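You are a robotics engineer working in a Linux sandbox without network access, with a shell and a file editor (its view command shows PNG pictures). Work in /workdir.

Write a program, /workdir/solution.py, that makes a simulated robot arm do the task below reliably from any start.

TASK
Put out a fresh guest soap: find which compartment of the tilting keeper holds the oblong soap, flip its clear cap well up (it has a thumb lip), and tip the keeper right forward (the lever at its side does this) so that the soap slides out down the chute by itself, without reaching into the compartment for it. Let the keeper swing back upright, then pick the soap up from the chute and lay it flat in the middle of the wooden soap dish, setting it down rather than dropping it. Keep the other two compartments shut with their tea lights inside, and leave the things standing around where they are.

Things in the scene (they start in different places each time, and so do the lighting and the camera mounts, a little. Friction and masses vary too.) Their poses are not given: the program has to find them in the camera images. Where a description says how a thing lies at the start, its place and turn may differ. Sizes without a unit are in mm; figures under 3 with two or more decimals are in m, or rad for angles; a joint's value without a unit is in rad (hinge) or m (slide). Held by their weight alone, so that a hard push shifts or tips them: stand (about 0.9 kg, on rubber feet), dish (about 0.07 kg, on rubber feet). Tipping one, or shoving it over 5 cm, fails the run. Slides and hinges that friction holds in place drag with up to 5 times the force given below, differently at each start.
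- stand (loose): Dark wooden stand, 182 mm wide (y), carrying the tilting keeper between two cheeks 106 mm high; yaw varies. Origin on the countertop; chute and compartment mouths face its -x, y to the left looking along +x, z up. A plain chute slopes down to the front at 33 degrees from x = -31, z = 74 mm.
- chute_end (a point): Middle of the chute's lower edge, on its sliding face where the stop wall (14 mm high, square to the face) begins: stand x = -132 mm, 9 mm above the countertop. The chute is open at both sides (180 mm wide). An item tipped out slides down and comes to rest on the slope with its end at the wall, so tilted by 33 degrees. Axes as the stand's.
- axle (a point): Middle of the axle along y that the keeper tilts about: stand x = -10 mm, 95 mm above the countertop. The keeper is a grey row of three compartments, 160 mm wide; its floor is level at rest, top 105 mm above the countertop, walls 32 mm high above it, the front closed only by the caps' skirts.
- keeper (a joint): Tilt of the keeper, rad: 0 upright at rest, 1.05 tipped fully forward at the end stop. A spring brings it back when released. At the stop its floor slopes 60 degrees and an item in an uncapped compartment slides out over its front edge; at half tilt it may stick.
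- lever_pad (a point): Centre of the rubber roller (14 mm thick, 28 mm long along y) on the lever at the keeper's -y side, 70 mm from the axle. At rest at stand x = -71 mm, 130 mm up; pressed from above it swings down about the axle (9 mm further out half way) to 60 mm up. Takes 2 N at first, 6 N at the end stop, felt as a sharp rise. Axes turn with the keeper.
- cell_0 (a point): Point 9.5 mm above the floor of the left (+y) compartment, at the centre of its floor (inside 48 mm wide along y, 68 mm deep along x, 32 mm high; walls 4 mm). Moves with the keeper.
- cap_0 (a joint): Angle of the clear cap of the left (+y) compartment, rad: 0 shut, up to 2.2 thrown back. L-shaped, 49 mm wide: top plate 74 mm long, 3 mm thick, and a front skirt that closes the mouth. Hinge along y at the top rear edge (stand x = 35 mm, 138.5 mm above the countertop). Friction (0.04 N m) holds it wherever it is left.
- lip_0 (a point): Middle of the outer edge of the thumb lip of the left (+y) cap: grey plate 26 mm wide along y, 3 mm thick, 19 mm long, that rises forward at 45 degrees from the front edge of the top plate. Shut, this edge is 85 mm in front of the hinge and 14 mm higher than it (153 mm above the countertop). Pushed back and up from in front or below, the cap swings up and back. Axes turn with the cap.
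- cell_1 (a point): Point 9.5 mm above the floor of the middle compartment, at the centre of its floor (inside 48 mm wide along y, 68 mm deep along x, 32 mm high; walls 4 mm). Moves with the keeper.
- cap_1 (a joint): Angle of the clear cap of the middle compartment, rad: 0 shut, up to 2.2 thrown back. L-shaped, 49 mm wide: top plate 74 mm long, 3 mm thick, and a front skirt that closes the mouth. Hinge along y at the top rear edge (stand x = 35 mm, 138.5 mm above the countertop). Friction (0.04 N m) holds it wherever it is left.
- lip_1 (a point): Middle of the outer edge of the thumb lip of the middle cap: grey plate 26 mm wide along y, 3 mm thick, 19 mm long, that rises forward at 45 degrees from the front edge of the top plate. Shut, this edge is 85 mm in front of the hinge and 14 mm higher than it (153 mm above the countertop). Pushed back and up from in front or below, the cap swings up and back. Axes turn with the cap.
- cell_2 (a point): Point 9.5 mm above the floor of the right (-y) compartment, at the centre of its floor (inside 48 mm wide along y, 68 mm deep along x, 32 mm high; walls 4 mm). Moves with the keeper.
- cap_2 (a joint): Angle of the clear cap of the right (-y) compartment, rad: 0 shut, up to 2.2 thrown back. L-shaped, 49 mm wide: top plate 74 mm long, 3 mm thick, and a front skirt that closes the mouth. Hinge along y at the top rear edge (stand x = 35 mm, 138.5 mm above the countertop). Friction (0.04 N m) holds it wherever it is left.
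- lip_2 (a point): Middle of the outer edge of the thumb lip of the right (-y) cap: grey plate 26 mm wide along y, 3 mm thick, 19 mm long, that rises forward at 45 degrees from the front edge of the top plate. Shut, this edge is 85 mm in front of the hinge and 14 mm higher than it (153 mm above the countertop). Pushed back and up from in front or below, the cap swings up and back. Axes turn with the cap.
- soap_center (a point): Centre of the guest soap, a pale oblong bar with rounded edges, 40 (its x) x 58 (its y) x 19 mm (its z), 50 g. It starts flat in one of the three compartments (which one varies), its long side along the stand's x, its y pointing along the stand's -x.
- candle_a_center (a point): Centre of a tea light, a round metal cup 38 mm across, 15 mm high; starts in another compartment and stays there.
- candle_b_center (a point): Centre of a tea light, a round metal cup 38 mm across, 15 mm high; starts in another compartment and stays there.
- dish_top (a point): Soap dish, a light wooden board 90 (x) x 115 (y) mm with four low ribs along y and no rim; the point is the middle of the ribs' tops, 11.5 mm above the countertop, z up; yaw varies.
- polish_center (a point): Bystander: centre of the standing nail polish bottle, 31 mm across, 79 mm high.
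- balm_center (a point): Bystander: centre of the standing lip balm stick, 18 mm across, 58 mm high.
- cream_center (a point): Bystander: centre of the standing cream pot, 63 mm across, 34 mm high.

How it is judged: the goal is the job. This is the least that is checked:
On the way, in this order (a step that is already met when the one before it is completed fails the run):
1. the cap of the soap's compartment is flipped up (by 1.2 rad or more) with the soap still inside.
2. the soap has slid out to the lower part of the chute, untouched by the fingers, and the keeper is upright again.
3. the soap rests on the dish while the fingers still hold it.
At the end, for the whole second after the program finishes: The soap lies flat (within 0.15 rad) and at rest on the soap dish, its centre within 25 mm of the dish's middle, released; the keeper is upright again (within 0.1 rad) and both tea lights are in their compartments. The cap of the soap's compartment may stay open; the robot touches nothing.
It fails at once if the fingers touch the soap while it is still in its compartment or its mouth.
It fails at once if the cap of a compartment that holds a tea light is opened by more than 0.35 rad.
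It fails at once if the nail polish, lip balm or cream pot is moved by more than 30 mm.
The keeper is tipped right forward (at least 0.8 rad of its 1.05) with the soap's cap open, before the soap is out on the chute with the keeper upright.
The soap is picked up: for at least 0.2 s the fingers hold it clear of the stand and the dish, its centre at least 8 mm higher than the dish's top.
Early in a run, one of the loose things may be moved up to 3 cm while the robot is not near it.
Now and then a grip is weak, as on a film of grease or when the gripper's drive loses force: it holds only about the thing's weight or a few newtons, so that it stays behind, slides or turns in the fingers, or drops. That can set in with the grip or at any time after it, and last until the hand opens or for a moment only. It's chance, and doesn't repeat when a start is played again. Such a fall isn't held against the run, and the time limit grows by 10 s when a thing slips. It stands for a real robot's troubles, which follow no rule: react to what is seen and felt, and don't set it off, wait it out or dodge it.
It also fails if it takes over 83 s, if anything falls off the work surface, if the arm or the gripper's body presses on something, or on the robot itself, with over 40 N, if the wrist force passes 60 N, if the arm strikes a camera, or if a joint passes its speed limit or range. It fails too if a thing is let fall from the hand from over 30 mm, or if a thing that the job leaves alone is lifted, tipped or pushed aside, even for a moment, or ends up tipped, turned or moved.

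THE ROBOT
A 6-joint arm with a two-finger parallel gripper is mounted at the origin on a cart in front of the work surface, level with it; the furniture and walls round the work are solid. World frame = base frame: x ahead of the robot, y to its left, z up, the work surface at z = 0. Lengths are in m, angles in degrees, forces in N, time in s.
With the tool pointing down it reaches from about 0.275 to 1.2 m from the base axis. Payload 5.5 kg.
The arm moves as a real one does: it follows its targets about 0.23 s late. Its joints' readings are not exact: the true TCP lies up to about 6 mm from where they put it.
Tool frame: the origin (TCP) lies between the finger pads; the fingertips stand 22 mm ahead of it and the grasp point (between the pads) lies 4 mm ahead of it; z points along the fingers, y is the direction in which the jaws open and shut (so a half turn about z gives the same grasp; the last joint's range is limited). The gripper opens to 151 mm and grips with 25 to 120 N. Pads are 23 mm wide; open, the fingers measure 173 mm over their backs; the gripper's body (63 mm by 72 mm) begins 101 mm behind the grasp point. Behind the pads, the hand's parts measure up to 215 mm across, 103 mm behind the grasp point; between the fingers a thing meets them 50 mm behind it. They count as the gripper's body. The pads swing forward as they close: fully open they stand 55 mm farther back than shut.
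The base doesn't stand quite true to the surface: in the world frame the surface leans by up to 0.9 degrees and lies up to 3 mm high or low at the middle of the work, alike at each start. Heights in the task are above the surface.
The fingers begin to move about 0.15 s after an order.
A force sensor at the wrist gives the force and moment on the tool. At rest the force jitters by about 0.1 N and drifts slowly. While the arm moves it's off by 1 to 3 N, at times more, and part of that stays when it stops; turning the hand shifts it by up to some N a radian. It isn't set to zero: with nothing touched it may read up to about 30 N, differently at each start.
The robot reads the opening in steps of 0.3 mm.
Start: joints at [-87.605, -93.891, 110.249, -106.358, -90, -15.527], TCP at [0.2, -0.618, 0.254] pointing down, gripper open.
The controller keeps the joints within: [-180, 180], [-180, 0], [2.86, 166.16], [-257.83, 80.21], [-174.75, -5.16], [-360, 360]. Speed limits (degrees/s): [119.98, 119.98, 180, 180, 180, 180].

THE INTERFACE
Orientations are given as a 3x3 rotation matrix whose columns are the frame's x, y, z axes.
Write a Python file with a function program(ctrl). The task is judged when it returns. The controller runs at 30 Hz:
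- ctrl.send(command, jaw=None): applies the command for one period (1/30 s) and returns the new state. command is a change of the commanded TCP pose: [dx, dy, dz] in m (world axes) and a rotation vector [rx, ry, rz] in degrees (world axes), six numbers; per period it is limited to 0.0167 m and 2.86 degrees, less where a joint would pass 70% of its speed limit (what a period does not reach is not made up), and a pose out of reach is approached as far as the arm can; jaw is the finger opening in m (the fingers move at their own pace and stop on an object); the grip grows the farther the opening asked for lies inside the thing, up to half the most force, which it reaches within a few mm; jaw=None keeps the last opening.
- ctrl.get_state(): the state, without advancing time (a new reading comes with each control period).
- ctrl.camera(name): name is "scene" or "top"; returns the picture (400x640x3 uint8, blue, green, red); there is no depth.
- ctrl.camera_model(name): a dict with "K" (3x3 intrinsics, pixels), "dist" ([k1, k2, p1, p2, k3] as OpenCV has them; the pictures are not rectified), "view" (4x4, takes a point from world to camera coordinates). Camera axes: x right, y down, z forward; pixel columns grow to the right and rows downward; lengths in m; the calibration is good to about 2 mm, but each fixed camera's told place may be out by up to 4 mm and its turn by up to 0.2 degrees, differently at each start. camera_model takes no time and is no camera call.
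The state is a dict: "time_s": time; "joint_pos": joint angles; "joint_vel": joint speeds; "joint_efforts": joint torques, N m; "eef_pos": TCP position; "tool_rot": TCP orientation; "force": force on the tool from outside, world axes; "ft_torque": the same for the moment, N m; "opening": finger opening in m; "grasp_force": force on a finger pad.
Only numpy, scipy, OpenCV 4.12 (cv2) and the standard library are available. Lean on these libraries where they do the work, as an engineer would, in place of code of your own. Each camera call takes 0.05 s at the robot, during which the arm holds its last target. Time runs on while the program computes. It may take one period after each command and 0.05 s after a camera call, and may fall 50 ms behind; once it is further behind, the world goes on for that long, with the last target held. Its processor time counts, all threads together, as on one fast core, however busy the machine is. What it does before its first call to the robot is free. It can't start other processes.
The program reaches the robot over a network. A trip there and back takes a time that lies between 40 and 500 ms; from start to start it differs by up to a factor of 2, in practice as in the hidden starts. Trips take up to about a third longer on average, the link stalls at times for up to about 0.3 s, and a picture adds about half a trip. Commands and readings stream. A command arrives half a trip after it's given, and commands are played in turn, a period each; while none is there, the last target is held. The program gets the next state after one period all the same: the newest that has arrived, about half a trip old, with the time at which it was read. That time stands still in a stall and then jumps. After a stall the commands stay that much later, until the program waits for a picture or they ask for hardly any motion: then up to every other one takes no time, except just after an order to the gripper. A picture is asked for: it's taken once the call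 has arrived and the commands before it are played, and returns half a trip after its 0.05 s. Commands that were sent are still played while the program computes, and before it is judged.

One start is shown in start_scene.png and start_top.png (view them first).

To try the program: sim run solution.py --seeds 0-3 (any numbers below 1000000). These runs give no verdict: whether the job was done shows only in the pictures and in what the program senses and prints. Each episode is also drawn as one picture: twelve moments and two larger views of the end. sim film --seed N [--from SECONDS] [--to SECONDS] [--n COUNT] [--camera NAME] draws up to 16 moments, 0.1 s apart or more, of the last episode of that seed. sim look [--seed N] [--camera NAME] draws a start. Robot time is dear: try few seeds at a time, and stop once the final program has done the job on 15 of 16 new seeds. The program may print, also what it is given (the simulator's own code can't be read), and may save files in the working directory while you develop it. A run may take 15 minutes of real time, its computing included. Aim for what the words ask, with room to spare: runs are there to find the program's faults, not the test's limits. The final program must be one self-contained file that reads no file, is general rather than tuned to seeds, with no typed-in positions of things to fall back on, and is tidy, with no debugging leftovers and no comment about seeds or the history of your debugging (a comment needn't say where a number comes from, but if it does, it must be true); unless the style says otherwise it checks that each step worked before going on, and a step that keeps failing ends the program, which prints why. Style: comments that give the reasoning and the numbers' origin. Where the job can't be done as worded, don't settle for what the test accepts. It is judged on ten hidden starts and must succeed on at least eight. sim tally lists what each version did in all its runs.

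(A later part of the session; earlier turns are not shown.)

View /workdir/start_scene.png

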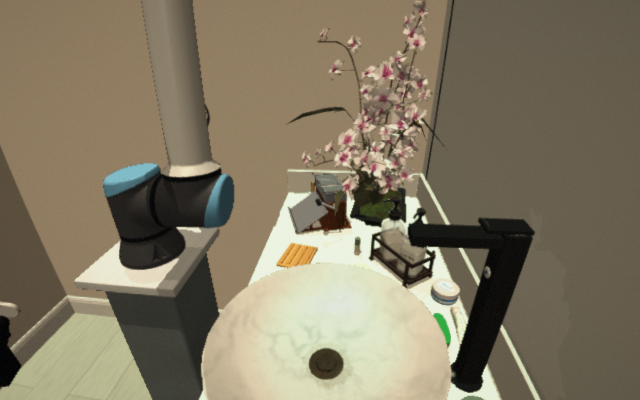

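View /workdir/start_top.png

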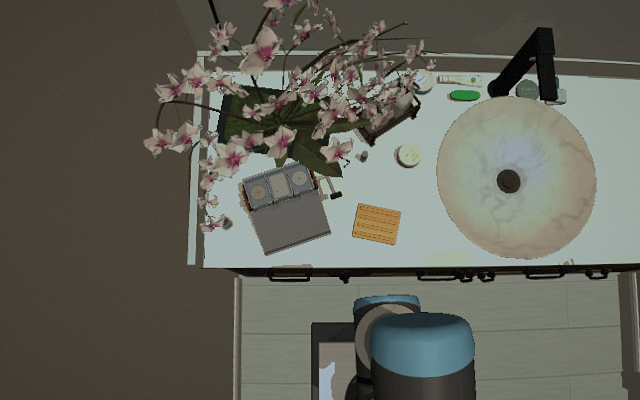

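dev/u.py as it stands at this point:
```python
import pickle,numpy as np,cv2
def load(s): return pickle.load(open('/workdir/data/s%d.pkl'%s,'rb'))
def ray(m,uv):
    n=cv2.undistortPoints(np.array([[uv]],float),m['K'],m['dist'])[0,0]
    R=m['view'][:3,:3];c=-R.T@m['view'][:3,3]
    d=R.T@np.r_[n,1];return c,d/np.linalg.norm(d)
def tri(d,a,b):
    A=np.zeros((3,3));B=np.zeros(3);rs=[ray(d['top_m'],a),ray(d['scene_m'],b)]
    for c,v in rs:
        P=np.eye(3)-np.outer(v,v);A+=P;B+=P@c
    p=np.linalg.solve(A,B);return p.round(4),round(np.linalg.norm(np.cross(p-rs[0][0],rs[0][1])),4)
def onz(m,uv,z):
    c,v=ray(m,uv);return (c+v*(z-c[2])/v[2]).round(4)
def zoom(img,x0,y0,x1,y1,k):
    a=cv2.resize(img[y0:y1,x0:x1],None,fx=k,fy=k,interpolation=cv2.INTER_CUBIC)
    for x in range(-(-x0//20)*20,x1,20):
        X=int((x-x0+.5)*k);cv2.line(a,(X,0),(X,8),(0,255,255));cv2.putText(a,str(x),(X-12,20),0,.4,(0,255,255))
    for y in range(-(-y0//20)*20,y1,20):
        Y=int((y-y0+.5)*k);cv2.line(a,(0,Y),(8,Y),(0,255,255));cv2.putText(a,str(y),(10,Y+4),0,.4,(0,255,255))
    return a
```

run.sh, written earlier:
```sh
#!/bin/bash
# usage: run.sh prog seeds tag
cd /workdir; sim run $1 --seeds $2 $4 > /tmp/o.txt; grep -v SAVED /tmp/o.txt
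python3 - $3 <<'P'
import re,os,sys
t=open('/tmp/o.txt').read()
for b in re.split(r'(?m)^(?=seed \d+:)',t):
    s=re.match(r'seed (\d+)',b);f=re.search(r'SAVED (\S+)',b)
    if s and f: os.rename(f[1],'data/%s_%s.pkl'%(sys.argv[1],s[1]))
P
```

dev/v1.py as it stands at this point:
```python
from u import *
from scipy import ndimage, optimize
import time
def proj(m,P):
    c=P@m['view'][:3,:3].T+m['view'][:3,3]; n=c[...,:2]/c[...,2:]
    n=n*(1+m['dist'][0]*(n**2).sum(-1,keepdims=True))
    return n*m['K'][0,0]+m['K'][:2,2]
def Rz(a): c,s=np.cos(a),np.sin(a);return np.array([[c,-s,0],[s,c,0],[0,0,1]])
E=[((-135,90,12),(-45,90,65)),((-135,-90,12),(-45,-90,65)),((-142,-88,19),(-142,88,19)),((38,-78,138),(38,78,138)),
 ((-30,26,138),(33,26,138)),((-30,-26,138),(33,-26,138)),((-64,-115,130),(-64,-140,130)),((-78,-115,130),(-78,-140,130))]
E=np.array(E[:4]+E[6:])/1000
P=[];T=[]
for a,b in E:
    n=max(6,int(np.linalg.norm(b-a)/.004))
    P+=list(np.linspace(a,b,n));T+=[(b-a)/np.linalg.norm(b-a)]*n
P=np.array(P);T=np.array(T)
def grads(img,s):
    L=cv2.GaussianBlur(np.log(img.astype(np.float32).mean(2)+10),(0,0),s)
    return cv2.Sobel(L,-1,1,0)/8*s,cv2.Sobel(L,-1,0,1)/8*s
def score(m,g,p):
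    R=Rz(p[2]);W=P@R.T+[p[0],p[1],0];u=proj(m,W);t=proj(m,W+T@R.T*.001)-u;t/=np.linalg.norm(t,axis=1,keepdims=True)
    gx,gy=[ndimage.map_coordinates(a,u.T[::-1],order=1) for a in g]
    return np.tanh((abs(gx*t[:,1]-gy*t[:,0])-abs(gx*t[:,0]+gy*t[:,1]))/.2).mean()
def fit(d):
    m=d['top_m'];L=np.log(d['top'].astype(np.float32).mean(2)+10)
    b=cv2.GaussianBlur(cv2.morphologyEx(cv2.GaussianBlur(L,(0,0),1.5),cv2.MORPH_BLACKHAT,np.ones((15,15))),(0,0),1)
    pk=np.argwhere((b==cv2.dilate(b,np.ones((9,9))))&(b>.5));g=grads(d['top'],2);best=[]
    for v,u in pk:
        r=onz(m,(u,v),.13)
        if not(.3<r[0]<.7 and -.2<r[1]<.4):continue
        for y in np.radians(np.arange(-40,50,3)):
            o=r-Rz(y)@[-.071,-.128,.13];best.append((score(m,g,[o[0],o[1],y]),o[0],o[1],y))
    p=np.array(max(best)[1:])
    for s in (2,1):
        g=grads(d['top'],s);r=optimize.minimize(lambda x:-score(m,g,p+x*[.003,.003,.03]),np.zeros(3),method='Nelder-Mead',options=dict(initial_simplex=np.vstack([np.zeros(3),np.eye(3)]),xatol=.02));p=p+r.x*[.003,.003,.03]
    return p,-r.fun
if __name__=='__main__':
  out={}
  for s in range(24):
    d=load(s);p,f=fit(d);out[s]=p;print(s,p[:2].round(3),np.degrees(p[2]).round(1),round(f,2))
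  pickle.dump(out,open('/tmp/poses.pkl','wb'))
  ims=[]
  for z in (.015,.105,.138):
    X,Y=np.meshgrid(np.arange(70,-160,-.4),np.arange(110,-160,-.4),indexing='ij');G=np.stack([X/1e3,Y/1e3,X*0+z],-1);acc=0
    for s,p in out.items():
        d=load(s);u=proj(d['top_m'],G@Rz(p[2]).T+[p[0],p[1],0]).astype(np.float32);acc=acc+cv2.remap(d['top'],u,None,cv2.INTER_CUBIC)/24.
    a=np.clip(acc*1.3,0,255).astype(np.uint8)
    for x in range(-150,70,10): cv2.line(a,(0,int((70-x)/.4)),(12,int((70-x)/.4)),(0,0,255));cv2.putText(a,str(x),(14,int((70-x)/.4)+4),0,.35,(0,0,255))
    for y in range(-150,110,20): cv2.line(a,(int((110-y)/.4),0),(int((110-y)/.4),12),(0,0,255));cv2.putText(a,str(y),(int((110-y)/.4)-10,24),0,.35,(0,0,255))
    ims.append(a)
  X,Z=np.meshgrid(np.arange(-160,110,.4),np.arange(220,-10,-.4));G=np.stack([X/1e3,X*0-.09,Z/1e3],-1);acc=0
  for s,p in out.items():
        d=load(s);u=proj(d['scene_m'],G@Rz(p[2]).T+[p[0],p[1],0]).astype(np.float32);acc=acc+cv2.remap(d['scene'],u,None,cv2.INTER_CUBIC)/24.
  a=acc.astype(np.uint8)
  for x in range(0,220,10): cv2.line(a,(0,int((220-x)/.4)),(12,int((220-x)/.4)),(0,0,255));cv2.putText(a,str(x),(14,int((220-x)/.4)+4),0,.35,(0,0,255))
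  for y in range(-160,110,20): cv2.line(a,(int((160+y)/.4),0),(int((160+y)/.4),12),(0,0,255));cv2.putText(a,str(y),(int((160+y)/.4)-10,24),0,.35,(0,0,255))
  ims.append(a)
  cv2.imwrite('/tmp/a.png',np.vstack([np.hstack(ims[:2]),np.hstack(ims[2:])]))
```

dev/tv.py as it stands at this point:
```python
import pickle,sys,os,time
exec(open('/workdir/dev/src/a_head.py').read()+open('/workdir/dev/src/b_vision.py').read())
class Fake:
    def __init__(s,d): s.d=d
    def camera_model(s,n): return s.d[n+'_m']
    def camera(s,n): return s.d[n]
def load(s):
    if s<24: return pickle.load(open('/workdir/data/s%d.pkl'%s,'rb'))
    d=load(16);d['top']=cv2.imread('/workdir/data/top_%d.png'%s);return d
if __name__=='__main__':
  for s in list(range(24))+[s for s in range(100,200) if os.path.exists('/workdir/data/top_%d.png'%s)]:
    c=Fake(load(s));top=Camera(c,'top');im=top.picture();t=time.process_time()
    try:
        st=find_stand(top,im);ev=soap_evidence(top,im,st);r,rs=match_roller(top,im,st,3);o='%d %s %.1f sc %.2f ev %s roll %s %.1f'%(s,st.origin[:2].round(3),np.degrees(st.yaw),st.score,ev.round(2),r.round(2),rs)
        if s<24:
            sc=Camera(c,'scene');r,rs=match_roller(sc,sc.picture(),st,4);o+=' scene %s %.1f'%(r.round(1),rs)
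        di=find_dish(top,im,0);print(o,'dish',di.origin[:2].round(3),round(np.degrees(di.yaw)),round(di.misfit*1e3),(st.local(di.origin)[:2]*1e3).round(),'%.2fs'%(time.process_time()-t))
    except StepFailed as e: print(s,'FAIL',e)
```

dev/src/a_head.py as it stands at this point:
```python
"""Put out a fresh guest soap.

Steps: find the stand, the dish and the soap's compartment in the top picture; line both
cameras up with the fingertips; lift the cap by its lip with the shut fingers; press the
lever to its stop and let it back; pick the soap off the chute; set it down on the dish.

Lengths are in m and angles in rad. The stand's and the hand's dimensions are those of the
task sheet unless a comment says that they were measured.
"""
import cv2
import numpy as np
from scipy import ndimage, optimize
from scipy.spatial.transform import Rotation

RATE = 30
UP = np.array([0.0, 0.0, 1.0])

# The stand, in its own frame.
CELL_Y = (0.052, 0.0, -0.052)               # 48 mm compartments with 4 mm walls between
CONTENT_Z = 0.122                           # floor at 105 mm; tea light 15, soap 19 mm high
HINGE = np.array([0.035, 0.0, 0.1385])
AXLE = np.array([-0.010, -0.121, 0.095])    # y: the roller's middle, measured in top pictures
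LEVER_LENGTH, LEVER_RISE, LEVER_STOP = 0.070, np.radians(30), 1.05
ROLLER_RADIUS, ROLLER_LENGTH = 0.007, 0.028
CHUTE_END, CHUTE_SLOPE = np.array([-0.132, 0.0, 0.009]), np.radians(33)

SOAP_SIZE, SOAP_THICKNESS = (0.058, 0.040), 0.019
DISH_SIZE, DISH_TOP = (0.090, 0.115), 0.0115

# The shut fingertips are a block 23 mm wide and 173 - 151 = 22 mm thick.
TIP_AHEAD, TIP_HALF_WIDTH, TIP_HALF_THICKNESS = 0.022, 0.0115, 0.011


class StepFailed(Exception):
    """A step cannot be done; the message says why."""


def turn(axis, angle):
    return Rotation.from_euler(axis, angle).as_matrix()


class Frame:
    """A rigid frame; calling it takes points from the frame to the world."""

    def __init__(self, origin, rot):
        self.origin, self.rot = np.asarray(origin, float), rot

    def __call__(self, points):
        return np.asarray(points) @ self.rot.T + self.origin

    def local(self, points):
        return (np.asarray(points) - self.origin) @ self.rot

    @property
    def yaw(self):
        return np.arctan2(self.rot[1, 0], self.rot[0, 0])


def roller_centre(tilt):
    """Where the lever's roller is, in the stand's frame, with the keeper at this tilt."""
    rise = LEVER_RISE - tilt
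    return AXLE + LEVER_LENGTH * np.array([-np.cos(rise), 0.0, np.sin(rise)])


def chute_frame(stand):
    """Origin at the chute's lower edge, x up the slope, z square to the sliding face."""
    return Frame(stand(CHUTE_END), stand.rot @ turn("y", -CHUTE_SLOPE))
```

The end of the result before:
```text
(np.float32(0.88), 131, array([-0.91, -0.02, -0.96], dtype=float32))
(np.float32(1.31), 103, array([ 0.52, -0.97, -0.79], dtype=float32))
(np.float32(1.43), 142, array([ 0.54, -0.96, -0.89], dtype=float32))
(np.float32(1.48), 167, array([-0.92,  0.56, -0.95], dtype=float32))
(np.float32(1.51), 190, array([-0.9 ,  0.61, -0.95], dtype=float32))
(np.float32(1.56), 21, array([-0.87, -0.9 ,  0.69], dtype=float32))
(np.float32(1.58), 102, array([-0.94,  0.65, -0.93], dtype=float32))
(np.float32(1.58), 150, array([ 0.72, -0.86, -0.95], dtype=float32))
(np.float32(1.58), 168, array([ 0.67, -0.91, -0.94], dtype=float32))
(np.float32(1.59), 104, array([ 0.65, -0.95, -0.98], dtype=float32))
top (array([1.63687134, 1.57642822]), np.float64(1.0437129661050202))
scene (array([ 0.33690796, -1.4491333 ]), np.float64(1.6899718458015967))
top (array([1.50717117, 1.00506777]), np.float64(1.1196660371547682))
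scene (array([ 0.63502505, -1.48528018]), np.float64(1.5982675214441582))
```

```bash
cd /workdir/dev; cat >> src/b_vision.py <<'E'
def find_soap(camera, image, surface, x_range, y_range):
    """The best soap-sized pale rectangle lying on a surface: its frame and its score.

    The ranges bound its centre in the surface's frame. In blue the soap is lighter than
    both the grey chute and the orange dish.
    """
    edges = Edges(-image[..., 0], 1.0)
    a, b = SOAP_SIZE[0] / 2, SOAP_SIZE[1] / 2
    run = np.linspace(-0.7, 0.7, 10)[:, None]       # the corners are rounded, so left out
    sides = [((0, b), (a, 0)), ((a, 0), (0, -b)), ((0, -b), (-a, 0)), ((-a, 0), (0, b))]
    points = np.vstack([np.add(middle, run * half) for middle, half in sides])
    ahead = points + 0.05 * np.repeat([half for _, half in sides], len(run), axis=0)

    def score(poses):
        """Poses are rows of x, y, turn. The weakest side counts double: a soap has four."""
        c, s = np.cos(poses[:, 2:]), np.sin(poses[:, 2:])
        pixels = [camera.project(surface(np.stack(np.broadcast_arrays(
            poses[:, :1] + c * p[:, 0] - s * p[:, 1], poses[:, 1:2] + s * p[:, 0] + c * p[:, 1],
            SOAP_THICKNESS / 2), axis=-1))).reshape(len(poses), 4, -1, 2) for p in (points, ahead)]
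        by_side = edges.score(pixels[0], normals(pixels[1] - pixels[0]))
        return (by_side.mean(axis=1) + by_side.min(axis=1)) / 2

    grid = np.stack(np.meshgrid(np.arange(*x_range, 0.004), np.arange(*y_range, 0.004),
                                np.radians(np.arange(-90, 90, 10))), axis=-1).reshape(-1, 3)
    start = grid[np.argmax(score(grid))]
    fine, best = climb(lambda d: score((start + d)[None])[0], (0.002, 0.002, 0.08))
    x, y, angle = start + fine
    return Frame(surface((x, y, SOAP_THICKNESS / 2)), surface.rot @ turn("z", angle)), best


E
cat > src/c_arm.py <<'E'
# ---------------------------------------------------------------------------- arm

def hand_rot(base, tilt=0.0, roll=0.0):
    """The hand pointing down in a frame, its tip swung by tilt towards that frame's +x.

    The jaws lie along the frame's y, unless roll turns them about the fingers.
    """
    return base @ turn("y", -tilt) @ np.diag([1.0, -1.0, -1.0]) @ turn("z", roll)


def hand_at(point, rot, on_hand=(0.0, 0.0, TIP_AHEAD)):
    """The TCP frame that puts a point of the hand (the shut tip) at a world point."""
    return Frame(point - rot @ on_hand, rot)


def arm_has_room(hand):
    """Whether the arm keeps clear of itself and of the side wall with the hand here.

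    The stand is so near the base that tilting the hand folds the wrist against the upper
    arm and swings the elbow out to the left wall, which it meets at y = 0.42. The link
    lengths are a UR10e's, which reproduce the sheet's start pose.
    """
    upper, fore = 0.6127, 0.5716
    wrist = hand((0, 0, -0.377))
    pan = np.arctan2(wrist[1], wrist[0]) - np.arcsin(min(0.174 / np.hypot(*wrist[:2]), 1))
    ahead, left = turn("z", pan).T[:2]
    link = np.cross(hand.rot[:, 2], left)
    reach = wrist - 0.120 * link / np.linalg.norm(link) - 0.181 * UP
    span = np.hypot(reach @ ahead, reach[2])
    if span < 0.235:                            # the elbow bent past 157 of its 166 degrees
        return False
    lift = np.arctan2(reach[2], reach @ ahead) + np.arccos(
        (upper ** 2 + span ** 2 - fore ** 2) / (2 * upper * span))
    return 0.176 * left[1] + upper * np.cos(lift) * ahead[1] < 0.34


class Arm:
    """Streams TCP targets and keeps track of the pose that has been commanded."""

    def __init__(self, ctrl):
        self.ctrl = ctrl
        self.state = ctrl.get_state()
        self.target = self.pose
        self.jaw = None
        self.forces = [self.state["force"]]
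        self.tare()

    @property
    def pose(self):
        return Frame(self.state["eef_pos"], np.array(self.state["tool_rot"]))

    @property
    def force(self):
        """The force on the hand since the last tare, smoothed over three readings."""
        return np.median(self.forces[-3:], axis=0) - self.zero

    def tare(self):
        self.zero = np.mean(self.forces[-6:], axis=0)

    def step(self, target):
        spin = Rotation.from_matrix(target.rot @ self.target.rot.T).as_rotvec(degrees=True)
        self.state = self.ctrl.send(np.r_[target.origin - self.target.origin, spin], jaw=self.jaw)
        self.target = target
        self.forces.append(self.state["force"])

    def wait(self, seconds, until=None):
        for _ in range(round(seconds * RATE)):
            self.step(self.target)
            if until and until():
                return True
        return False

    def glide(self, path, seconds, stop=None):
        """Runs along path(0..1), easing in and out; returns True if stop() cut it short."""
        count = max(round(seconds * RATE), 4)
        for t in np.arange(1, count + 1) / count:
            self.step(path(t * t * (3 - 2 * t)))
            if stop and stop():
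                return True
        return False

    def move(self, goal, speed=0.25, stop=None):
        """A straight move at this mean speed, turning by at most 0.9 rad/s on average.

        The peaks, 1.5 times the means, stay under the controller's limits for one period.
        """
        start = self.target
        shift = goal.origin - start.origin
        spin = Rotation.from_matrix(goal.rot @ start.rot.T).as_rotvec()
        seconds = max(np.linalg.norm(shift) / speed, np.linalg.norm(spin) / 0.9, 0.3)
        return self.glide(lambda s: Frame(start.origin + s * shift,
                                          Rotation.from_rotvec(s * spin).as_matrix() @ start.rot),
                          seconds, stop)

    def settle(self):
        """Waits until the lagging arm is at its target, and makes up any clipped command."""
        def arrived():
            return np.linalg.norm(self.pose.origin - self.target.origin) < 0.0004

        if not self.wait(1.5, arrived):
            goal, self.target = self.target, self.pose
            self.move(goal, 0.1)
            if not self.wait(1.5, arrived):
                raise StepFailed("the arm does not reach its target")
        self.wait(0.1)

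    def feel(self, direction, distance, speed, limit):
        """Creeps on until the force against it passes limit; returns the pose there, or None."""
        start = self.target
        for travel in np.r_[np.arange(0, distance, speed / RATE), [distance] * (RATE // 2)]:
            self.step(Frame(start.origin + travel * direction, start.rot))
            if -self.force @ direction > limit:
                return self.pose
        return None


def raised(frame, height):
    return Frame(frame.origin + height * UP, frame.rot)


E
cat > src/d_job.py <<'E'
# ---------------------------------------------------------------------------- the job

class Job:
    def __init__(self, ctrl):
        self.arm = Arm(ctrl)
        self.top, self.side = Camera(ctrl, "top"), Camera(ctrl, "scene")
        self.level = 0.0

    def say(self, text):
        print(f"{self.arm.state['time_s']:5.1f} s  {text}")

    def lookout(self):
        return Frame(self.stand((-0.10, 0.01, 0.22)), hand_rot(self.stand.rot, np.radians(26)))

    def run(self):
        arm=self.arm
        arm.jaw = 0.0
        self.stand = find_stand(self.top, self.top.picture())
        start, goal = arm.target, self.lookout()
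        arm.move(Frame((0.43,-0.15,0.28),hand_rot(np.eye(3))),0.32)
        arm.move(goal,0.3); arm.settle()
        imgs={}
        for cam in (self.top,self.side):
            imgs[cam]=cam.picture(); sh,sc=match_fingertips(cam,imgs[cam],arm.pose); cam.shift(sh); self.say(f"{cam.name} {sh} {sc}")
        st=find_stand(self.top,imgs[self.top])
        px=[]
        for cam in imgs:
            sh,sc=match_roller(cam,imgs[cam],st,3); px.append(cam.project(st(roller_centre(0)))+sh); self.say(f"roller {sh} {sc}")
        h=cv2.triangulatePoints(self.top.matrix,self.side.matrix,*px)[:,0]
        self.level=h[2]/h[3]-roller_centre(0)[2]
        st=self.stand=find_stand(self.top,imgs[self.top],self.level)
        ev=soap_evidence(self.top,imgs[self.top],st); cell=int(np.argmax(ev))
        self.dish=find_dish(self.top,imgs[self.top],self.level)
        self.say(f"level {self.level} stand {st.origin} {st.yaw} {st.score} ev {ev} dish {self.dish.origin}")
        t0,t1,end=np.radians([28,12,83])
        def on_arc(angle,back=0):
            rot=hand_rot(st.rot,np.interp(angle,[0,end],[t0,t1]))
            p=HINGE+turn("y",angle)@np.array([-0.0795,CELL_Y[cell],0.005])-[back,0,0]
            return hand_at(st(p),rot,(TIP_HALF_WIDTH,0,TIP_AHEAD))
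        a0=np.radians(-10)
        print(arm_has_room(on_arc(a0,.03)))
        arm.move(on_arc(a0,0.03),0.15);arm.settle()
        for cam in (self.top,self.side): self.say(str(match_fingertips(cam,cam.picture(),arm.pose)))
        arm.move(on_arc(a0),0.04);arm.settle();arm.tare();self.top.picture();self.side.picture()
        self.say('arc')
        arm.glide(lambda s:on_arc(a0+s*(end-a0)),3.0);arm.settle();self.top.picture();self.side.picture()
        arm.move(Frame(arm.target((-0.004,0,-0.03)),arm.target.rot),0.08)
        arm.move(Frame(st((-0.06,CELL_Y[cell],0.26)),arm.target.rot),0.15)
        arm.move(goal,0.15);arm.settle();self.top.picture();self.side.picture()
        st2=find_stand(self.top,self.top.picture(),self.level);self.say(f"stand {st2.origin} {st2.yaw}")
        def press(tilt,dz=0):
            lean=np.radians(12)*max(tilt,0)/LEVER_STOP
            rot=hand_rot(st.rot,lean,np.pi/2)
            face=turn("y",-lean)@np.array([ROLLER_RADIUS*(LEVER_STOP/2-tilt+lean)-0.001,-0.002,ROLLER_RADIUS])
            return hand_at(st(roller_centre(tilt)+face)+dz*UP,rot)
        arm.move(press(0,0.05),0.2);arm.move(press(0,0.008),0.1);arm.settle();arm.wait(.2);arm.tare()
        self.say('feel')
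        hit=arm.feel(-UP,0.018,0.010,1.0)
        dz=hit.origin[2]-press(0).origin[2];self.say(f"dz {dz}")
        now=(press(0,dz).origin[2]-arm.target.origin[2])/0.06
        arm.glide(lambda s:press(now+s*(0.96-now),dz),2.0);arm.settle();self.say('creep')
        f0=arm.force[2]
        for tilt in np.arange(0.96,1.12,0.05/RATE):
            arm.step(press(tilt,dz))
            if arm.force[2]>f0+4:break
        self.say(f"stop {tilt} {arm.force}")
        arm.wait(0.8);self.side.picture();self.say('back')
        arm.glide(lambda s:press(tilt*(1-s),dz),1.6)
        arm.move(press(0,0.08),0.15)
        aside=Frame((max(self.dish.origin[0],0.43),self.dish.origin[1]-0.14,0.25),arm.target.rot)
        arm.move(aside,0.3);arm.settle()
        im=self.top.picture();self.side.picture()
        self.level+=dz
        st=find_stand(self.top,im,self.level);self.dish=find_dish(self.top,im,self.level)
        ch=chute_frame(st)
        soap,sc=find_soap(self.top,im,ch,(0.018,0.06),(-0.08,0.08))
        self.say(f"stand {st.origin} {st.yaw} soap {ch.local(soap.origin)} {Rotation.from_matrix(ch.rot.T@soap.rot).as_rotvec(degrees=True)} {sc}")
        if sc<0.6: return
        def grip(soap,lean):
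            rot=hand_rot(soap.rot,-lean)
            h=0.0035+TIP_HALF_WIDTH*np.sin(lean)-SOAP_THICKNESS/2
            return hand_at(soap((-0.0015,0,h)),rot,(0,0,TIP_AHEAD-0.0026))
        lean=next(l for l in np.radians(np.arange(11,34,2)) if arm_has_room(grip(soap,l)) and arm_has_room(raised(grip(soap,l),0.17)))
        g=grip(soap,lean);self.say(f"lean {np.degrees(lean)}")
        arm.jaw=0.056
        arm.move(raised(g,0.17),0.3);arm.move(Frame(g((0,0,-0.025)),g.rot),0.15);arm.settle();arm.tare()
        hit=arm.feel(g.rot[:,2],0.025,0.025,4);arm.settle();self.side.picture();self.say(f"down {hit}")
        arm.jaw=0.03;arm.wait(1.0);self.say(f"grip {arm.state['opening']} {arm.state['grasp_force']} {arm.force}")
        arm.move(Frame(g.origin+0.012*soap.rot[:,2],g.rot),0.04)
        flat=Frame(st((-0.12,st.local(soap.origin)[1],0.105)),st.rot)
        arm.move(raised(g,0.05),0.1);arm.move(grip(flat,lean),0.1)
        arm.move(grip(Frame(st((-0.12,-0.195,0.105)),st.rot),lean),0.2)
        final=grip(Frame(self.dish((0,0,SOAP_THICKNESS/2)),self.dish.rot),lean)
        arm.move(raised(final,0.085),0.2);arm.move(raised(final,0.01),0.1);arm.settle();arm.wait(.2);arm.tare();self.side.picture();self.say('set')
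        hit=arm.feel(-UP,0.018,0.004,1.5)
        self.say(f"hit {hit.origin-final.origin}");arm.move(hit);arm.wait(.6);self.say(f"{arm.force}")
        arm.jaw=0.054;arm.wait(.8)
        arm.move(raised(final,0.2),0.2);arm.move(Frame(aside.origin,arm.target.rot));arm.settle()
        im=self.top.picture()
        soap,sc=find_soap(self.top,im,self.dish,(-0.04,0.04),(-0.05,0.05));self.say(f"{self.dish.local(soap.origin)} {sc}")


def program(ctrl):
    try:
        Job(ctrl).run()
    except StepFailed as reason:
        print(f"Stopped: {reason}")
E
cat > mk.sh <<'E'
#!/bin/bash
cd /workdir/dev; cat src/a_head.py src/b_vision.py src/c_arm.py src/d_job.py > ../solution.py
(cat ../solution.py rec.py; cat <<'P'
_program=program
def program(c):
    np.set_printoptions(precision=4,suppress=True)
    c=Rec(c)
    try: _program(c)
    finally: c.save()
P
) > logged.py
E
chmod +x mk.sh; ./mk.sh; ./run.sh dev/logged.py 16 a
```

```text
seed 16: ran (54.58 s, 1.75 s of it while the program computed)
  peaks (forces smoothed over 0.04 s; joint_speed as a share of its limit): {'wrist_N': 39.76, 'joint_speed': 0.6}
  printed:
      4.4 s  top [1.6191 1.1462] 1.1629022807390796
      4.4 s  scene [ 0.3949 -1.5191] 1.717039335007019
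      4.4 s  roller [-0.1542 -0.0198] 1.903925623033032
      4.4 s  roller [0.6132 2.476 ] 1.5636915191652465
      4.4 s  level -0.008849418507354212 stand [ 0.5132  0.2523 -0.0088] 0.03336651146078912 1.6046570576557775 ev [ 0.763  -0.9306 -0.9758] dish [ 0.498  -0.0699  0.0027]
    True
      7.0 s  (array([-0.9243,  0.1356]), np.float64(1.1201496882585462))
      7.0 s  (array([-0.2003, -0.2537]), np.float64(1.6796816473691203))
      9.1 s  arc
     15.8 s  stand [ 0.513   0.2527 -0.0088] 0.03649162453214616
     20.2 s  feel
     21.1 s  dz 0.0039512277190593414
     25.3 s  creep
     27.7 s  stop 1.0750000000000026 [-1.3557 -2.1925 10.792 ]
     28.4 s  back
     34.1 s  stand [ 0.5122  0.2528 -0.0049] 0.03819858246943347 soap [0.0333 0.0486 0.0095] [ 0.     -0.     -3.8146] 1.5543776429583764
     34.1 s  lean 11.0
     40.4 s  down None
     41.7 s  grip 0.036828 59.33045314071933 [-8.1206 -0.1436 12.7971]
     47.0 s  set
     48.6 s  hit [ 0.     -0.      0.0065]
     49.5 s  [-1.9888  0.4028  5.1154]
     52.8 s  [0.0009 0.0005 0.0095] 1.9043435675644873
seed 16 drawn, picture: /workdir/pics/film_27_16.png
1 run
```

View /workdir/pics/film_27_16.png

```bash
cd /workdir/dev; cat > show.py <<'E'
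import sys
from u import *
r=pickle.load(open('../data/%s.pkl'%sys.argv[1],'rb'))
T=[];S=[]
for n,im,s,_ in r['pics'][1:]:
    a=zoom(im,235,150,445,280,2) if n=='top' else zoom(im,262,150,367,255,4)
    cv2.putText(a,'%.1f'%s['time_s'],(340,250),0,.6,(0,0,255),2);(T if n=='top' else S).append(a)
def grid(T):
    while len(T)%4:T.append(T[0]*0)
    return np.vstack([np.hstack(T[i:i+4]) for i in range(0,len(T),4)])
cv2.imwrite('/tmp/a.png',np.vstack([grid(T),grid(S)]))
E
cat > plot.py <<'E'
import sys
from u import *
r=pickle.load(open('../data/%s.pkl'%sys.argv[1],'rb'));L=r['log']
t=np.array([l[2]['time_s'] for l in L]);F=np.array([l[2]['force'] for l in L]);F-=F[0];p=np.array([l[2]['eef_pos'] for l in L])
a,b=(float(sys.argv[2]),float(sys.argv[3])) if len(sys.argv)>2 else (0,t[-1])
im=np.full((900,1800,3),255,np.uint8);X=lambda t:(t-a)/(b-a)*1800
for f in range(-15,30,5): cv2.line(im,(0,450-f*15),(1800,450-f*15),(200,)*3);cv2.putText(im,str(f),(0,450-f*15),0,.4,0)
for x in range(int(a),int(b)+1,2): cv2.line(im,(int(X(x)),0),(int(X(x)),900),(220,)*3);cv2.putText(im,str(x),(int(X(x)),890),0,.4,0)
def pl(y,c): cv2.polylines(im,[np.c_[X(t),y].astype(np.int32)],False,c)
for i,c in enumerate([(0,0,255),(0,160,0),(255,0,0)]): pl(450-F[:,i]*15,c)
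pl(880-p[:,2]*800,(0,0,0));pl(880-np.array([l[2]['opening'] for l in L])*2000,(200,0,200));pl(880-np.array([l[2]['grasp_force'] for l in L])*2,(0,160,200))
cv2.imwrite('/tmp/b.png',im)
E
python3 show.py a_16; python3 plot.py a_16
```

View /tmp/a.png

View /tmp/b.png

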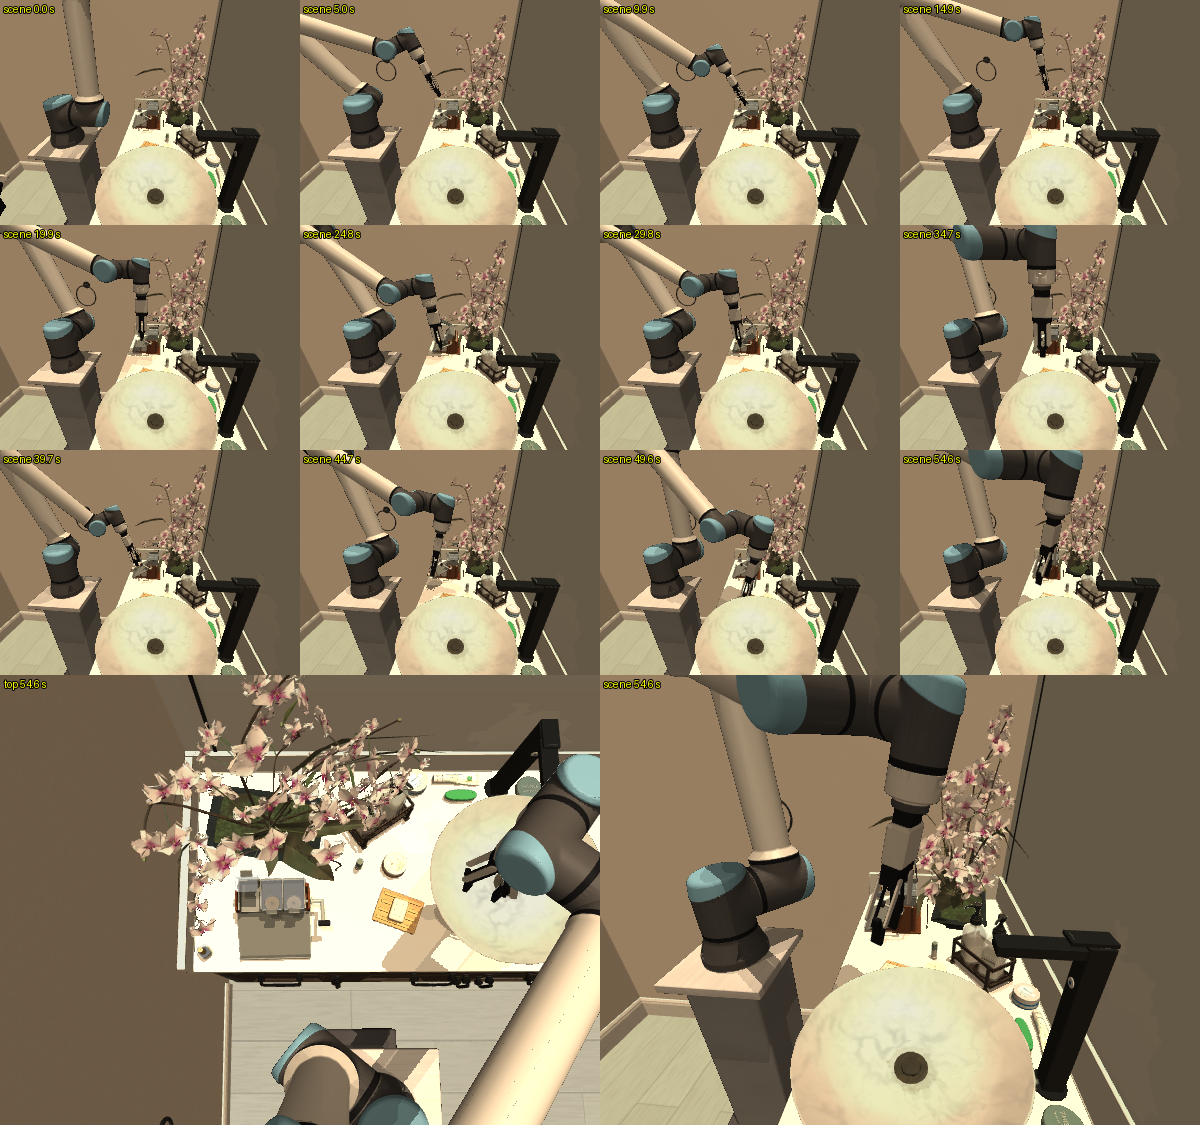

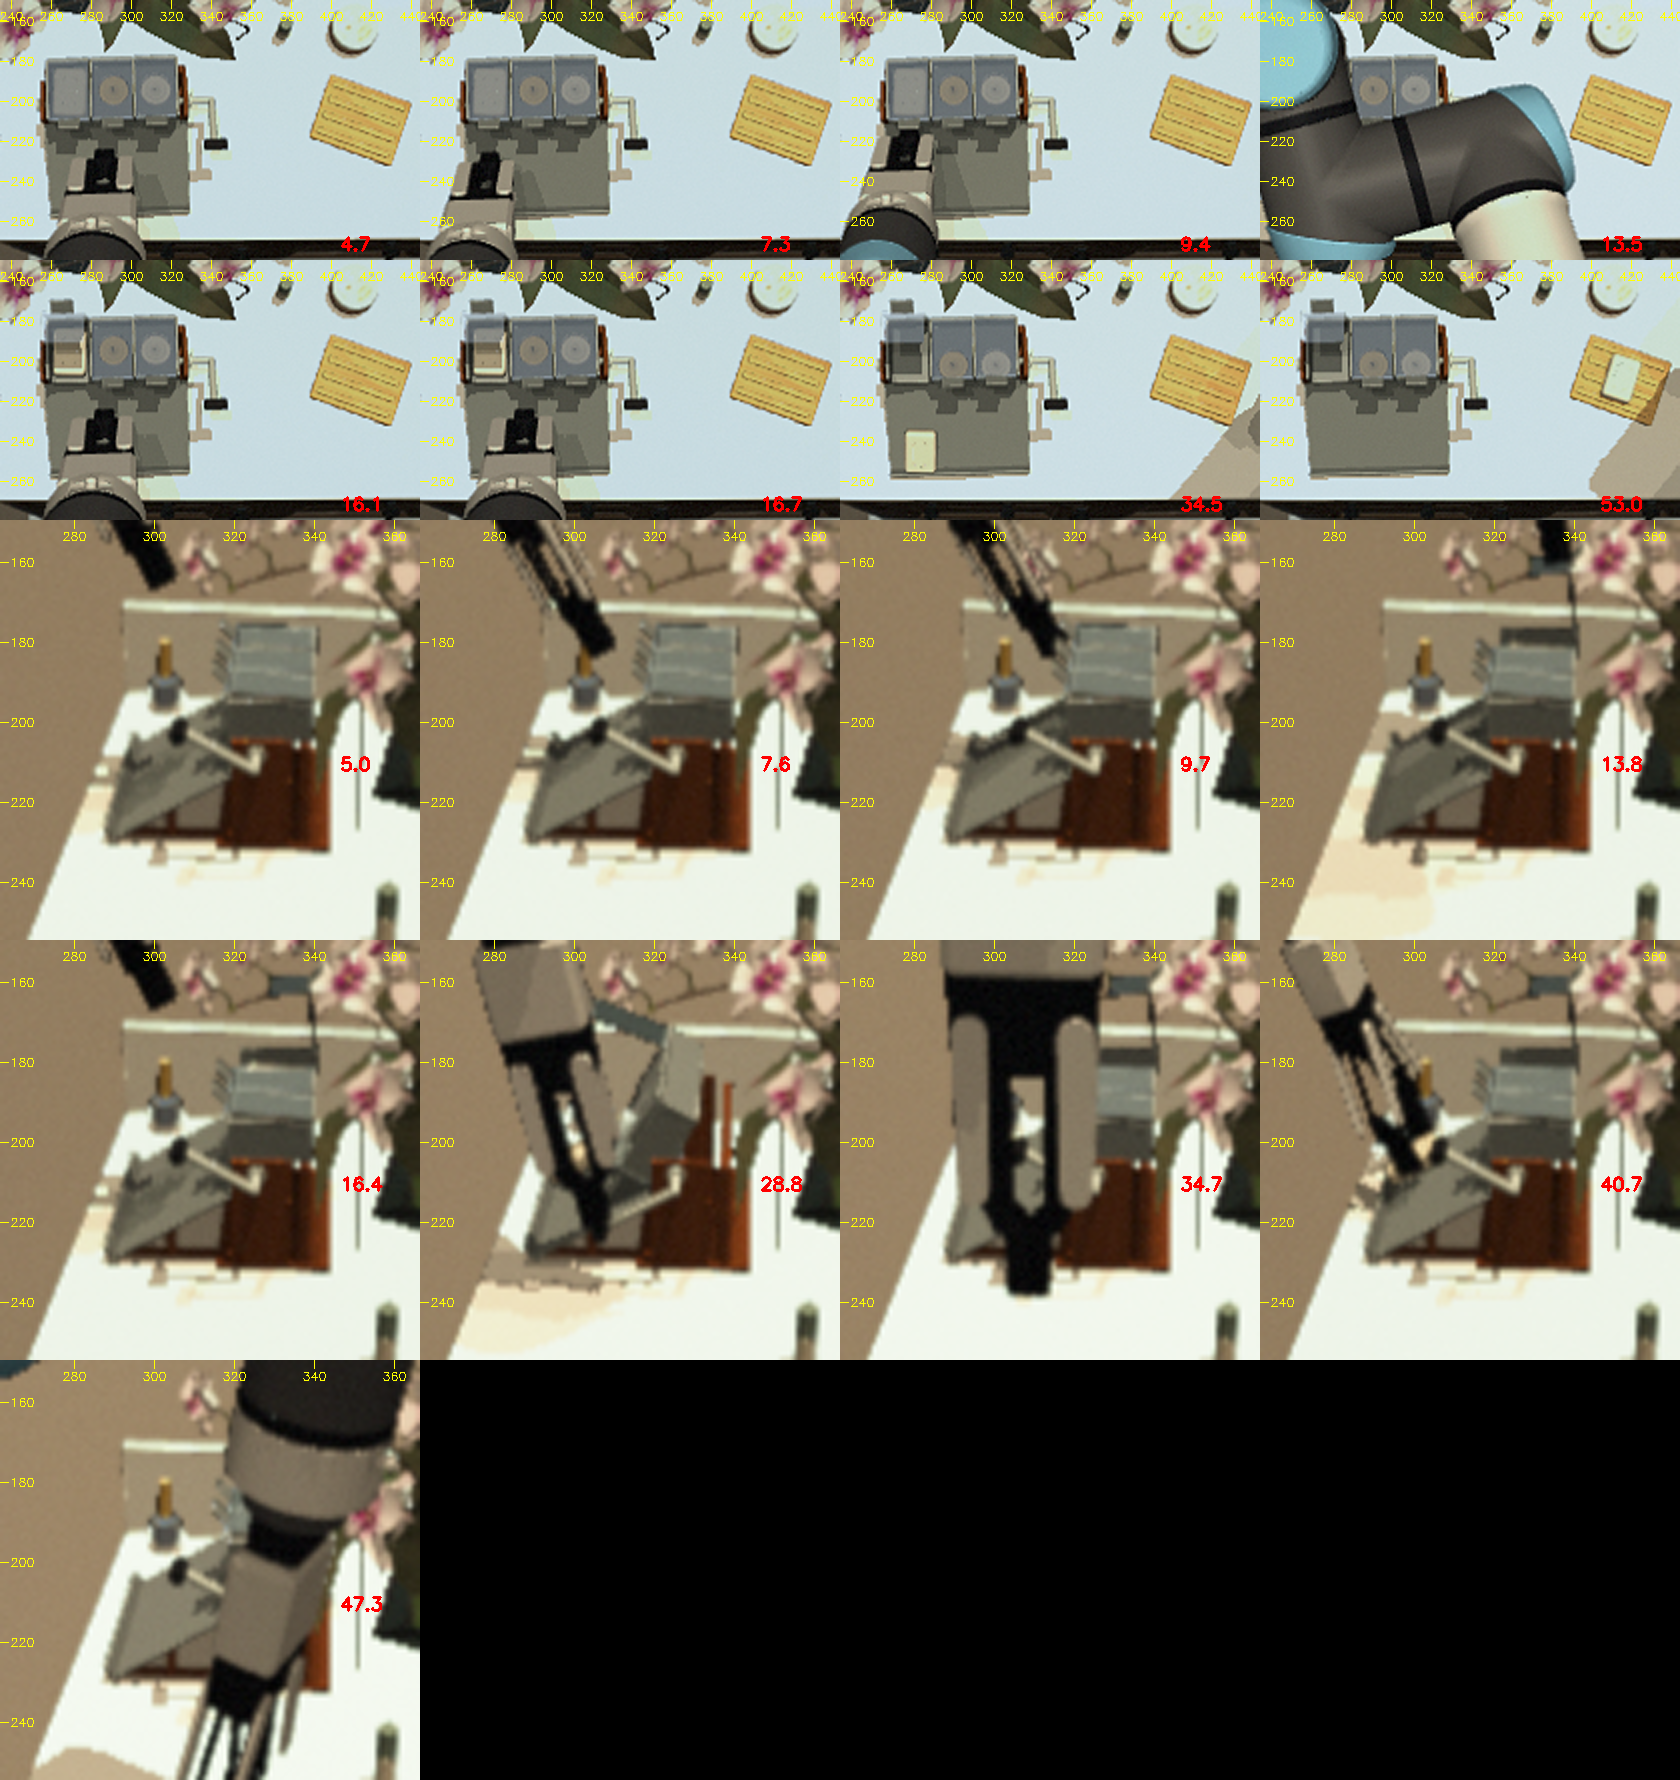

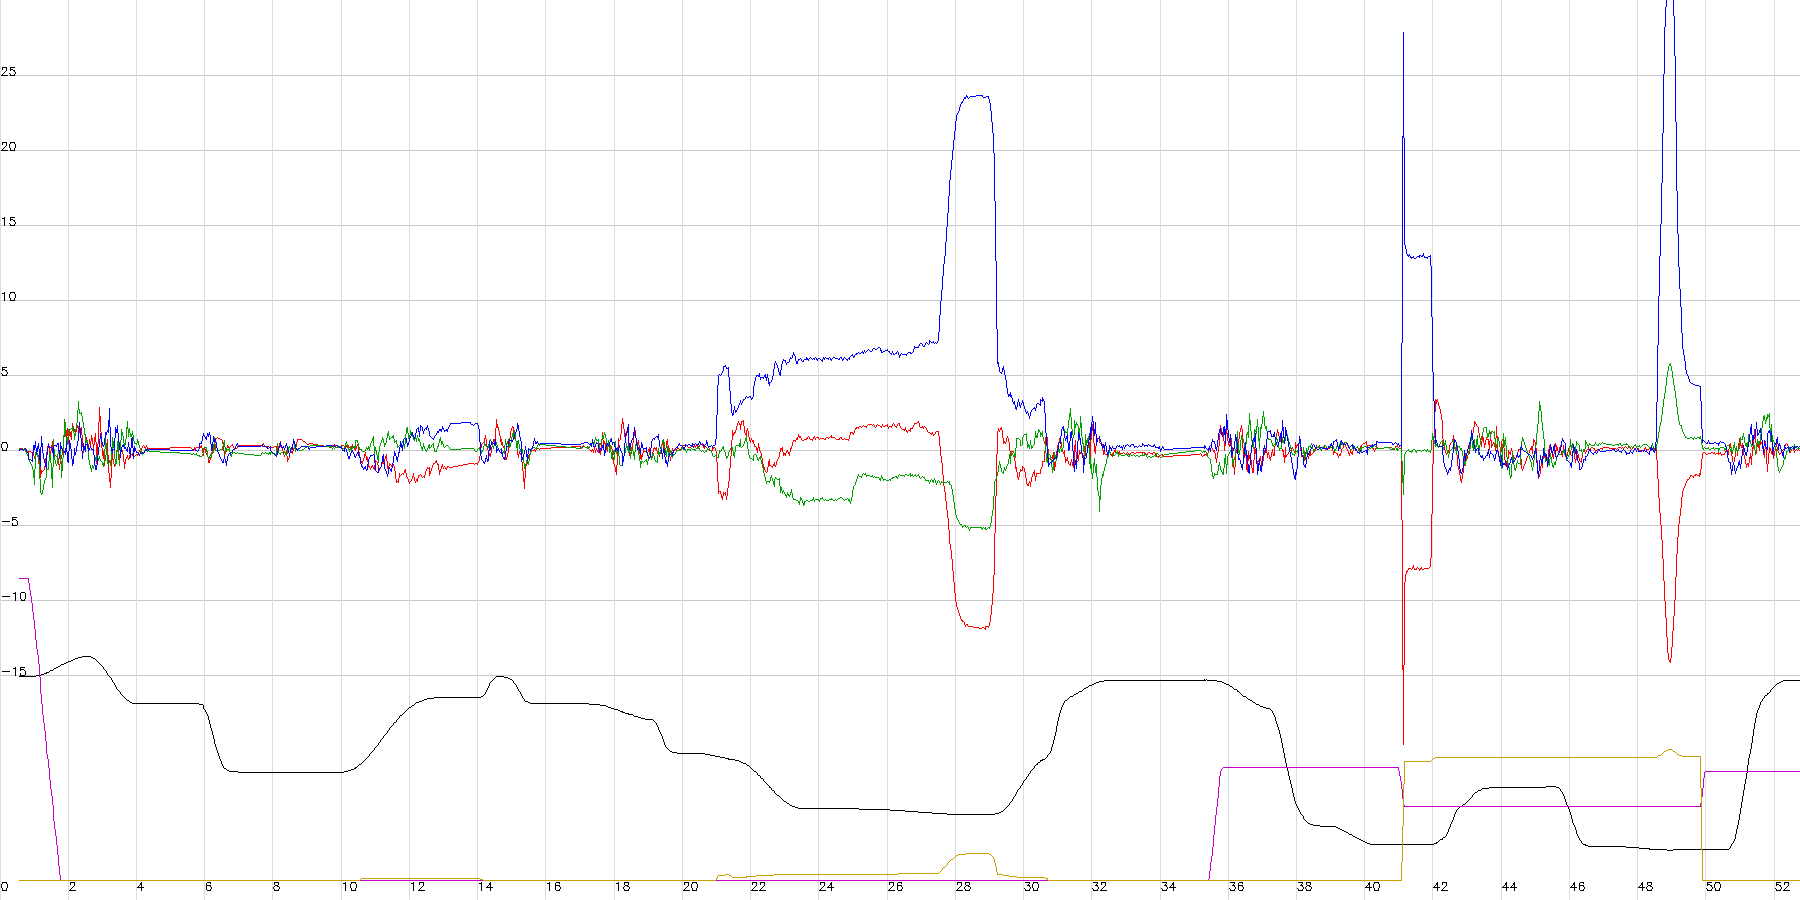

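```bash
cd /workdir/dev; python3 - <<'E'
d=open('src/d_job.py').read()
a=d.index("        t0,t1,end=");b=d.index("def program")
d=d[:a]+'''        def touch(name,frame,speed=0.003,up=0.007,thr=1.5):
            arm.move(raised(frame,up),0.2);arm.settle();arm.wait(.15);arm.tare()
            hit=arm.feel(-UP,up+0.008,speed,thr)
            arm.step(raised(arm.target,0.004))
            if hit is None: self.say(name+' none')
            else:
                tip=hit((0,0,TIP_AHEAD));self.say(f"TOUCH {name} {tip[0]:.4f} {tip[1]:.4f} {1e3*(hit.origin[2]-frame.origin[2]+lv):.1f}")
            arm.move(Frame(np.r_[frame.origin[:2],0.19],frame.rot),0.25)
        lv=self.level
        def chute(y,tilt):
            c=chute_frame(st);r=hand_rot(st.rot,np.radians(tilt))
            f=hand_at(c((0.04,y,0)),r,(TIP_HALF_WIDTH,0,TIP_AHEAD));arm.move(Frame(np.r_[f.origin[:2],0.19],r));touch(f'chute{y}_{tilt}',f)
        chute(0.055,18);chute(-0.055,18);chute(-0.055,0)
        f=hand_at(st(roller_centre(0)+ROLLER_RADIUS*UP),hand_rot(st.rot));arm.move(raised(f,0.08));touch('roller',f,0.006,0.009,1.0)
        f=hand_at(self.dish((0,-0.02,0)),hand_rot(self.dish.rot));arm.move(raised(f,0.18));touch('dish',f,up=0.013)
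        arm.wait(.5)


'''+d[b:]
open('survey.py','w').write(open('logged.py').read().replace(open('src/d_job.py').read(),d))
E
./run.sh dev/survey.py 4-6 sv
```

```text
seed 4: ran (33.35 s, 0.99 s of it while the program computed)
  peaks (forces smoothed over 0.04 s; joint_speed as a share of its limit): {'wrist_N': 28.75, 'joint_speed': 0.57}
  printed:
      4.3 s  top [0.045  2.2379] 1.023010642305561
      4.3 s  scene [-1.9546 -1.8086] 1.6202212385884849
      4.3 s  roller [-0.2574  0.023 ] 1.9728445720627859
      4.3 s  roller [0.5035 1.8693] 1.4148223183172925
      4.3 s  level -0.00669554830310283 stand [ 0.5254  0.2443 -0.0067] 0.08869502635952099 1.5408881153050193 ev [ 0.7877 -0.9249 -0.968 ] dish [0.4971 0.0107 0.0048]
     10.4 s  TOUCH chute0.055_18 0.4117 0.2894 -7.4
     15.6 s  TOUCH chute-0.055_18 0.4214 0.1798 -5.7
     20.8 s  TOUCH chute-0.055_0 0.4208 0.1797 -6.0
     24.6 s  TOUCH roller 0.4658 0.1174 -4.5
     30.8 s  TOUCH dish 0.5047 -0.0079 -2.9
seed 5: ran (34.16 s, 0.93 s of it while the program computed)
  peaks (forces smoothed over 0.04 s; joint_speed as a share of its limit): {'wrist_N': 32.8, 'joint_speed': 0.42}
  printed:
      4.4 s  top [-0.7666  0.7522] 1.1382889527911066
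      4.4 s  scene [-0.6963 -1.8866] 1.7508153401798305
      4.4 s  roller [ 0.0704 -0.0249] 1.973872147347985
      4.4 s  roller [0.5589 1.9795] 1.3063401959013288
      4.4 s  level -0.006211599071454424 stand [ 0.5489  0.2215 -0.0062] 0.31022699262781495 1.3185777399408651 ev [ 0.773  -0.8583 -0.8862] dish [ 0.391  -0.066   0.0053]
     10.7 s  TOUCH chute0.055_18 0.4280 0.2405 -6.8
     15.9 s  TOUCH chute-0.055_18 0.4615 0.1357 -4.8
     21.0 s  TOUCH chute-0.055_0 0.4610 0.1356 -5.2
     24.9 s  TOUCH roller 0.5186 0.0847 -3.9
     31.5 s  TOUCH dish 0.3910 -0.0860 -2.5
seed 6: ran (35.48 s, 0.97 s of it while the program computed)
  peaks (forces smoothed over 0.04 s; joint_speed as a share of its limit): {'wrist_N': 33.38, 'joint_speed': 0.53}
  printed:
      4.5 s  top [1.4354 0.0113] 0.7300126781091599
      4.5 s  scene [-0.516  -1.6561] 1.6148113812005767
      4.5 s  roller [-0.1372  0.0091] 1.774387467094906
      4.5 s  roller [0.2308 1.7623] 1.33227761031307
      4.5 s  level -0.006111158743742143 stand [ 0.5221  0.2564 -0.0061] 0.17471260979323558 1.3701255144820559 ev [-0.9156  0.7978 -0.9668] dish [ 0.5163 -0.05    0.0054]
     11.0 s  TOUCH chute0.055_18 0.4049 0.2916 -7.4
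     16.6 s  TOUCH chute-0.055_18 0.4241 0.1833 -5.2
     22.2 s  TOUCH chute-0.055_0 0.4235 0.1832 -5.8
     26.4 s  TOUCH roller 0.4736 0.1250 -4.6
     32.8 s  TOUCH dish 0.5189 -0.0698 -2.1
seed 4 drawn, picture: /workdir/pics/film_30_4.png
seed 5 drawn, picture: /workdir/pics/film_30_5.png
seed 6 drawn, picture: /workdir/pics/film_30_6.png
3 run
```

```bash
cd /workdir/dev; python3 - <<'E'
import numpy as np
D=np.array([[.4117,.2894,-7.4,1],[.4214,.1798,-5.7,1],[.4658,.1174,-4.5,0],[.5047,-.0079,-2.9,0],[.428,.2405,-6.8,1],[.4615,.1357,-4.8,1],[.5186,.0847,-3.9,0],[.391,-.086,-2.5,0],[.4049,.2916,-7.4,1],[.4241,.1833,-5.2,1],[.4736,.125,-4.6,0],[.5189,-.0698,-2.1,0],[.447,.128,-4.9,0]])
A=np.c_[np.ones(len(D)),D[:,0]-.45,D[:,1]-.1];c=np.linalg.lstsq(A,D[:,2],rcond=None)[0];print(c,(D[:,2]-A@c).round(1))
E
python3 - <<'E'
import re
t=open('/workdir/dev/src/a_head.py').read()
a=t.index('class Frame:')
t=t[:a]+'''class Frame:
    """A rigid frame; calling it takes points from the frame to the world."""

    def __init__(self, origin, rot):
        self.origin, self.rot = np.asarray(origin, float), rot

    def __call__(self, points):
        return np.asarray(points) @ self.rot.T + self.origin

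    def local(self, points):
        return (np.asarray(points) - self.origin) @ self.rot

    def child(self, point, yaw=0.0):
        """The frame at a point of this one, turned about this one's z."""
        return Frame(self(point), self.rot @ turn("z", yaw))

    def raised(self, height):
        return Frame(self.origin + height * UP, self.rot)

    def at_height(self, z):
        return self.raised(z - self.origin[2])


# The countertop as the arm reads it, a plane fitted to 13 touches. The sheet says that it
# leans alike at each start; its height is checked again by touch at the lever.
COUNTER = Frame((0.0, 0.0, -0.0063), turn("xy", (-0.0127, -0.0068)))


def roller_centre(tilt):
    """Where the lever's roller is, in the stand's frame, with the keeper at this tilt."""
    rise = LEVER_RISE - tilt
    return AXLE + LEVER_LENGTH * np.array([-np.cos(rise), 0.0, np.sin(rise)])


def chute_frame(stand):
    """Origin at the chute's lower edge, x up the slope, z square to the sliding face."""
    return Frame(stand(CHUTE_END), stand.rot @ turn("y", -CHUTE_SLOPE))


'''
open('/workdir/dev/src/a_head.py','w').write(t)
exec(t);print(COUNTER([[.45,.1,0],[.55,.1,0],[.45,.2,0]]))
E
```

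```text
[ -4.5208651    5.7325003  -12.99416993] [-0.2  0.   0.2 -0.1 -0.3  0.1  0.  -0.1 -0.1  0.6  0.1 -0.2  0. ]
[[ 0.44999823  0.09999194 -0.00450996]
 [ 0.54999592  0.09999194 -0.00382997]
 [ 0.45000687  0.19998387 -0.0057799 ]]
```

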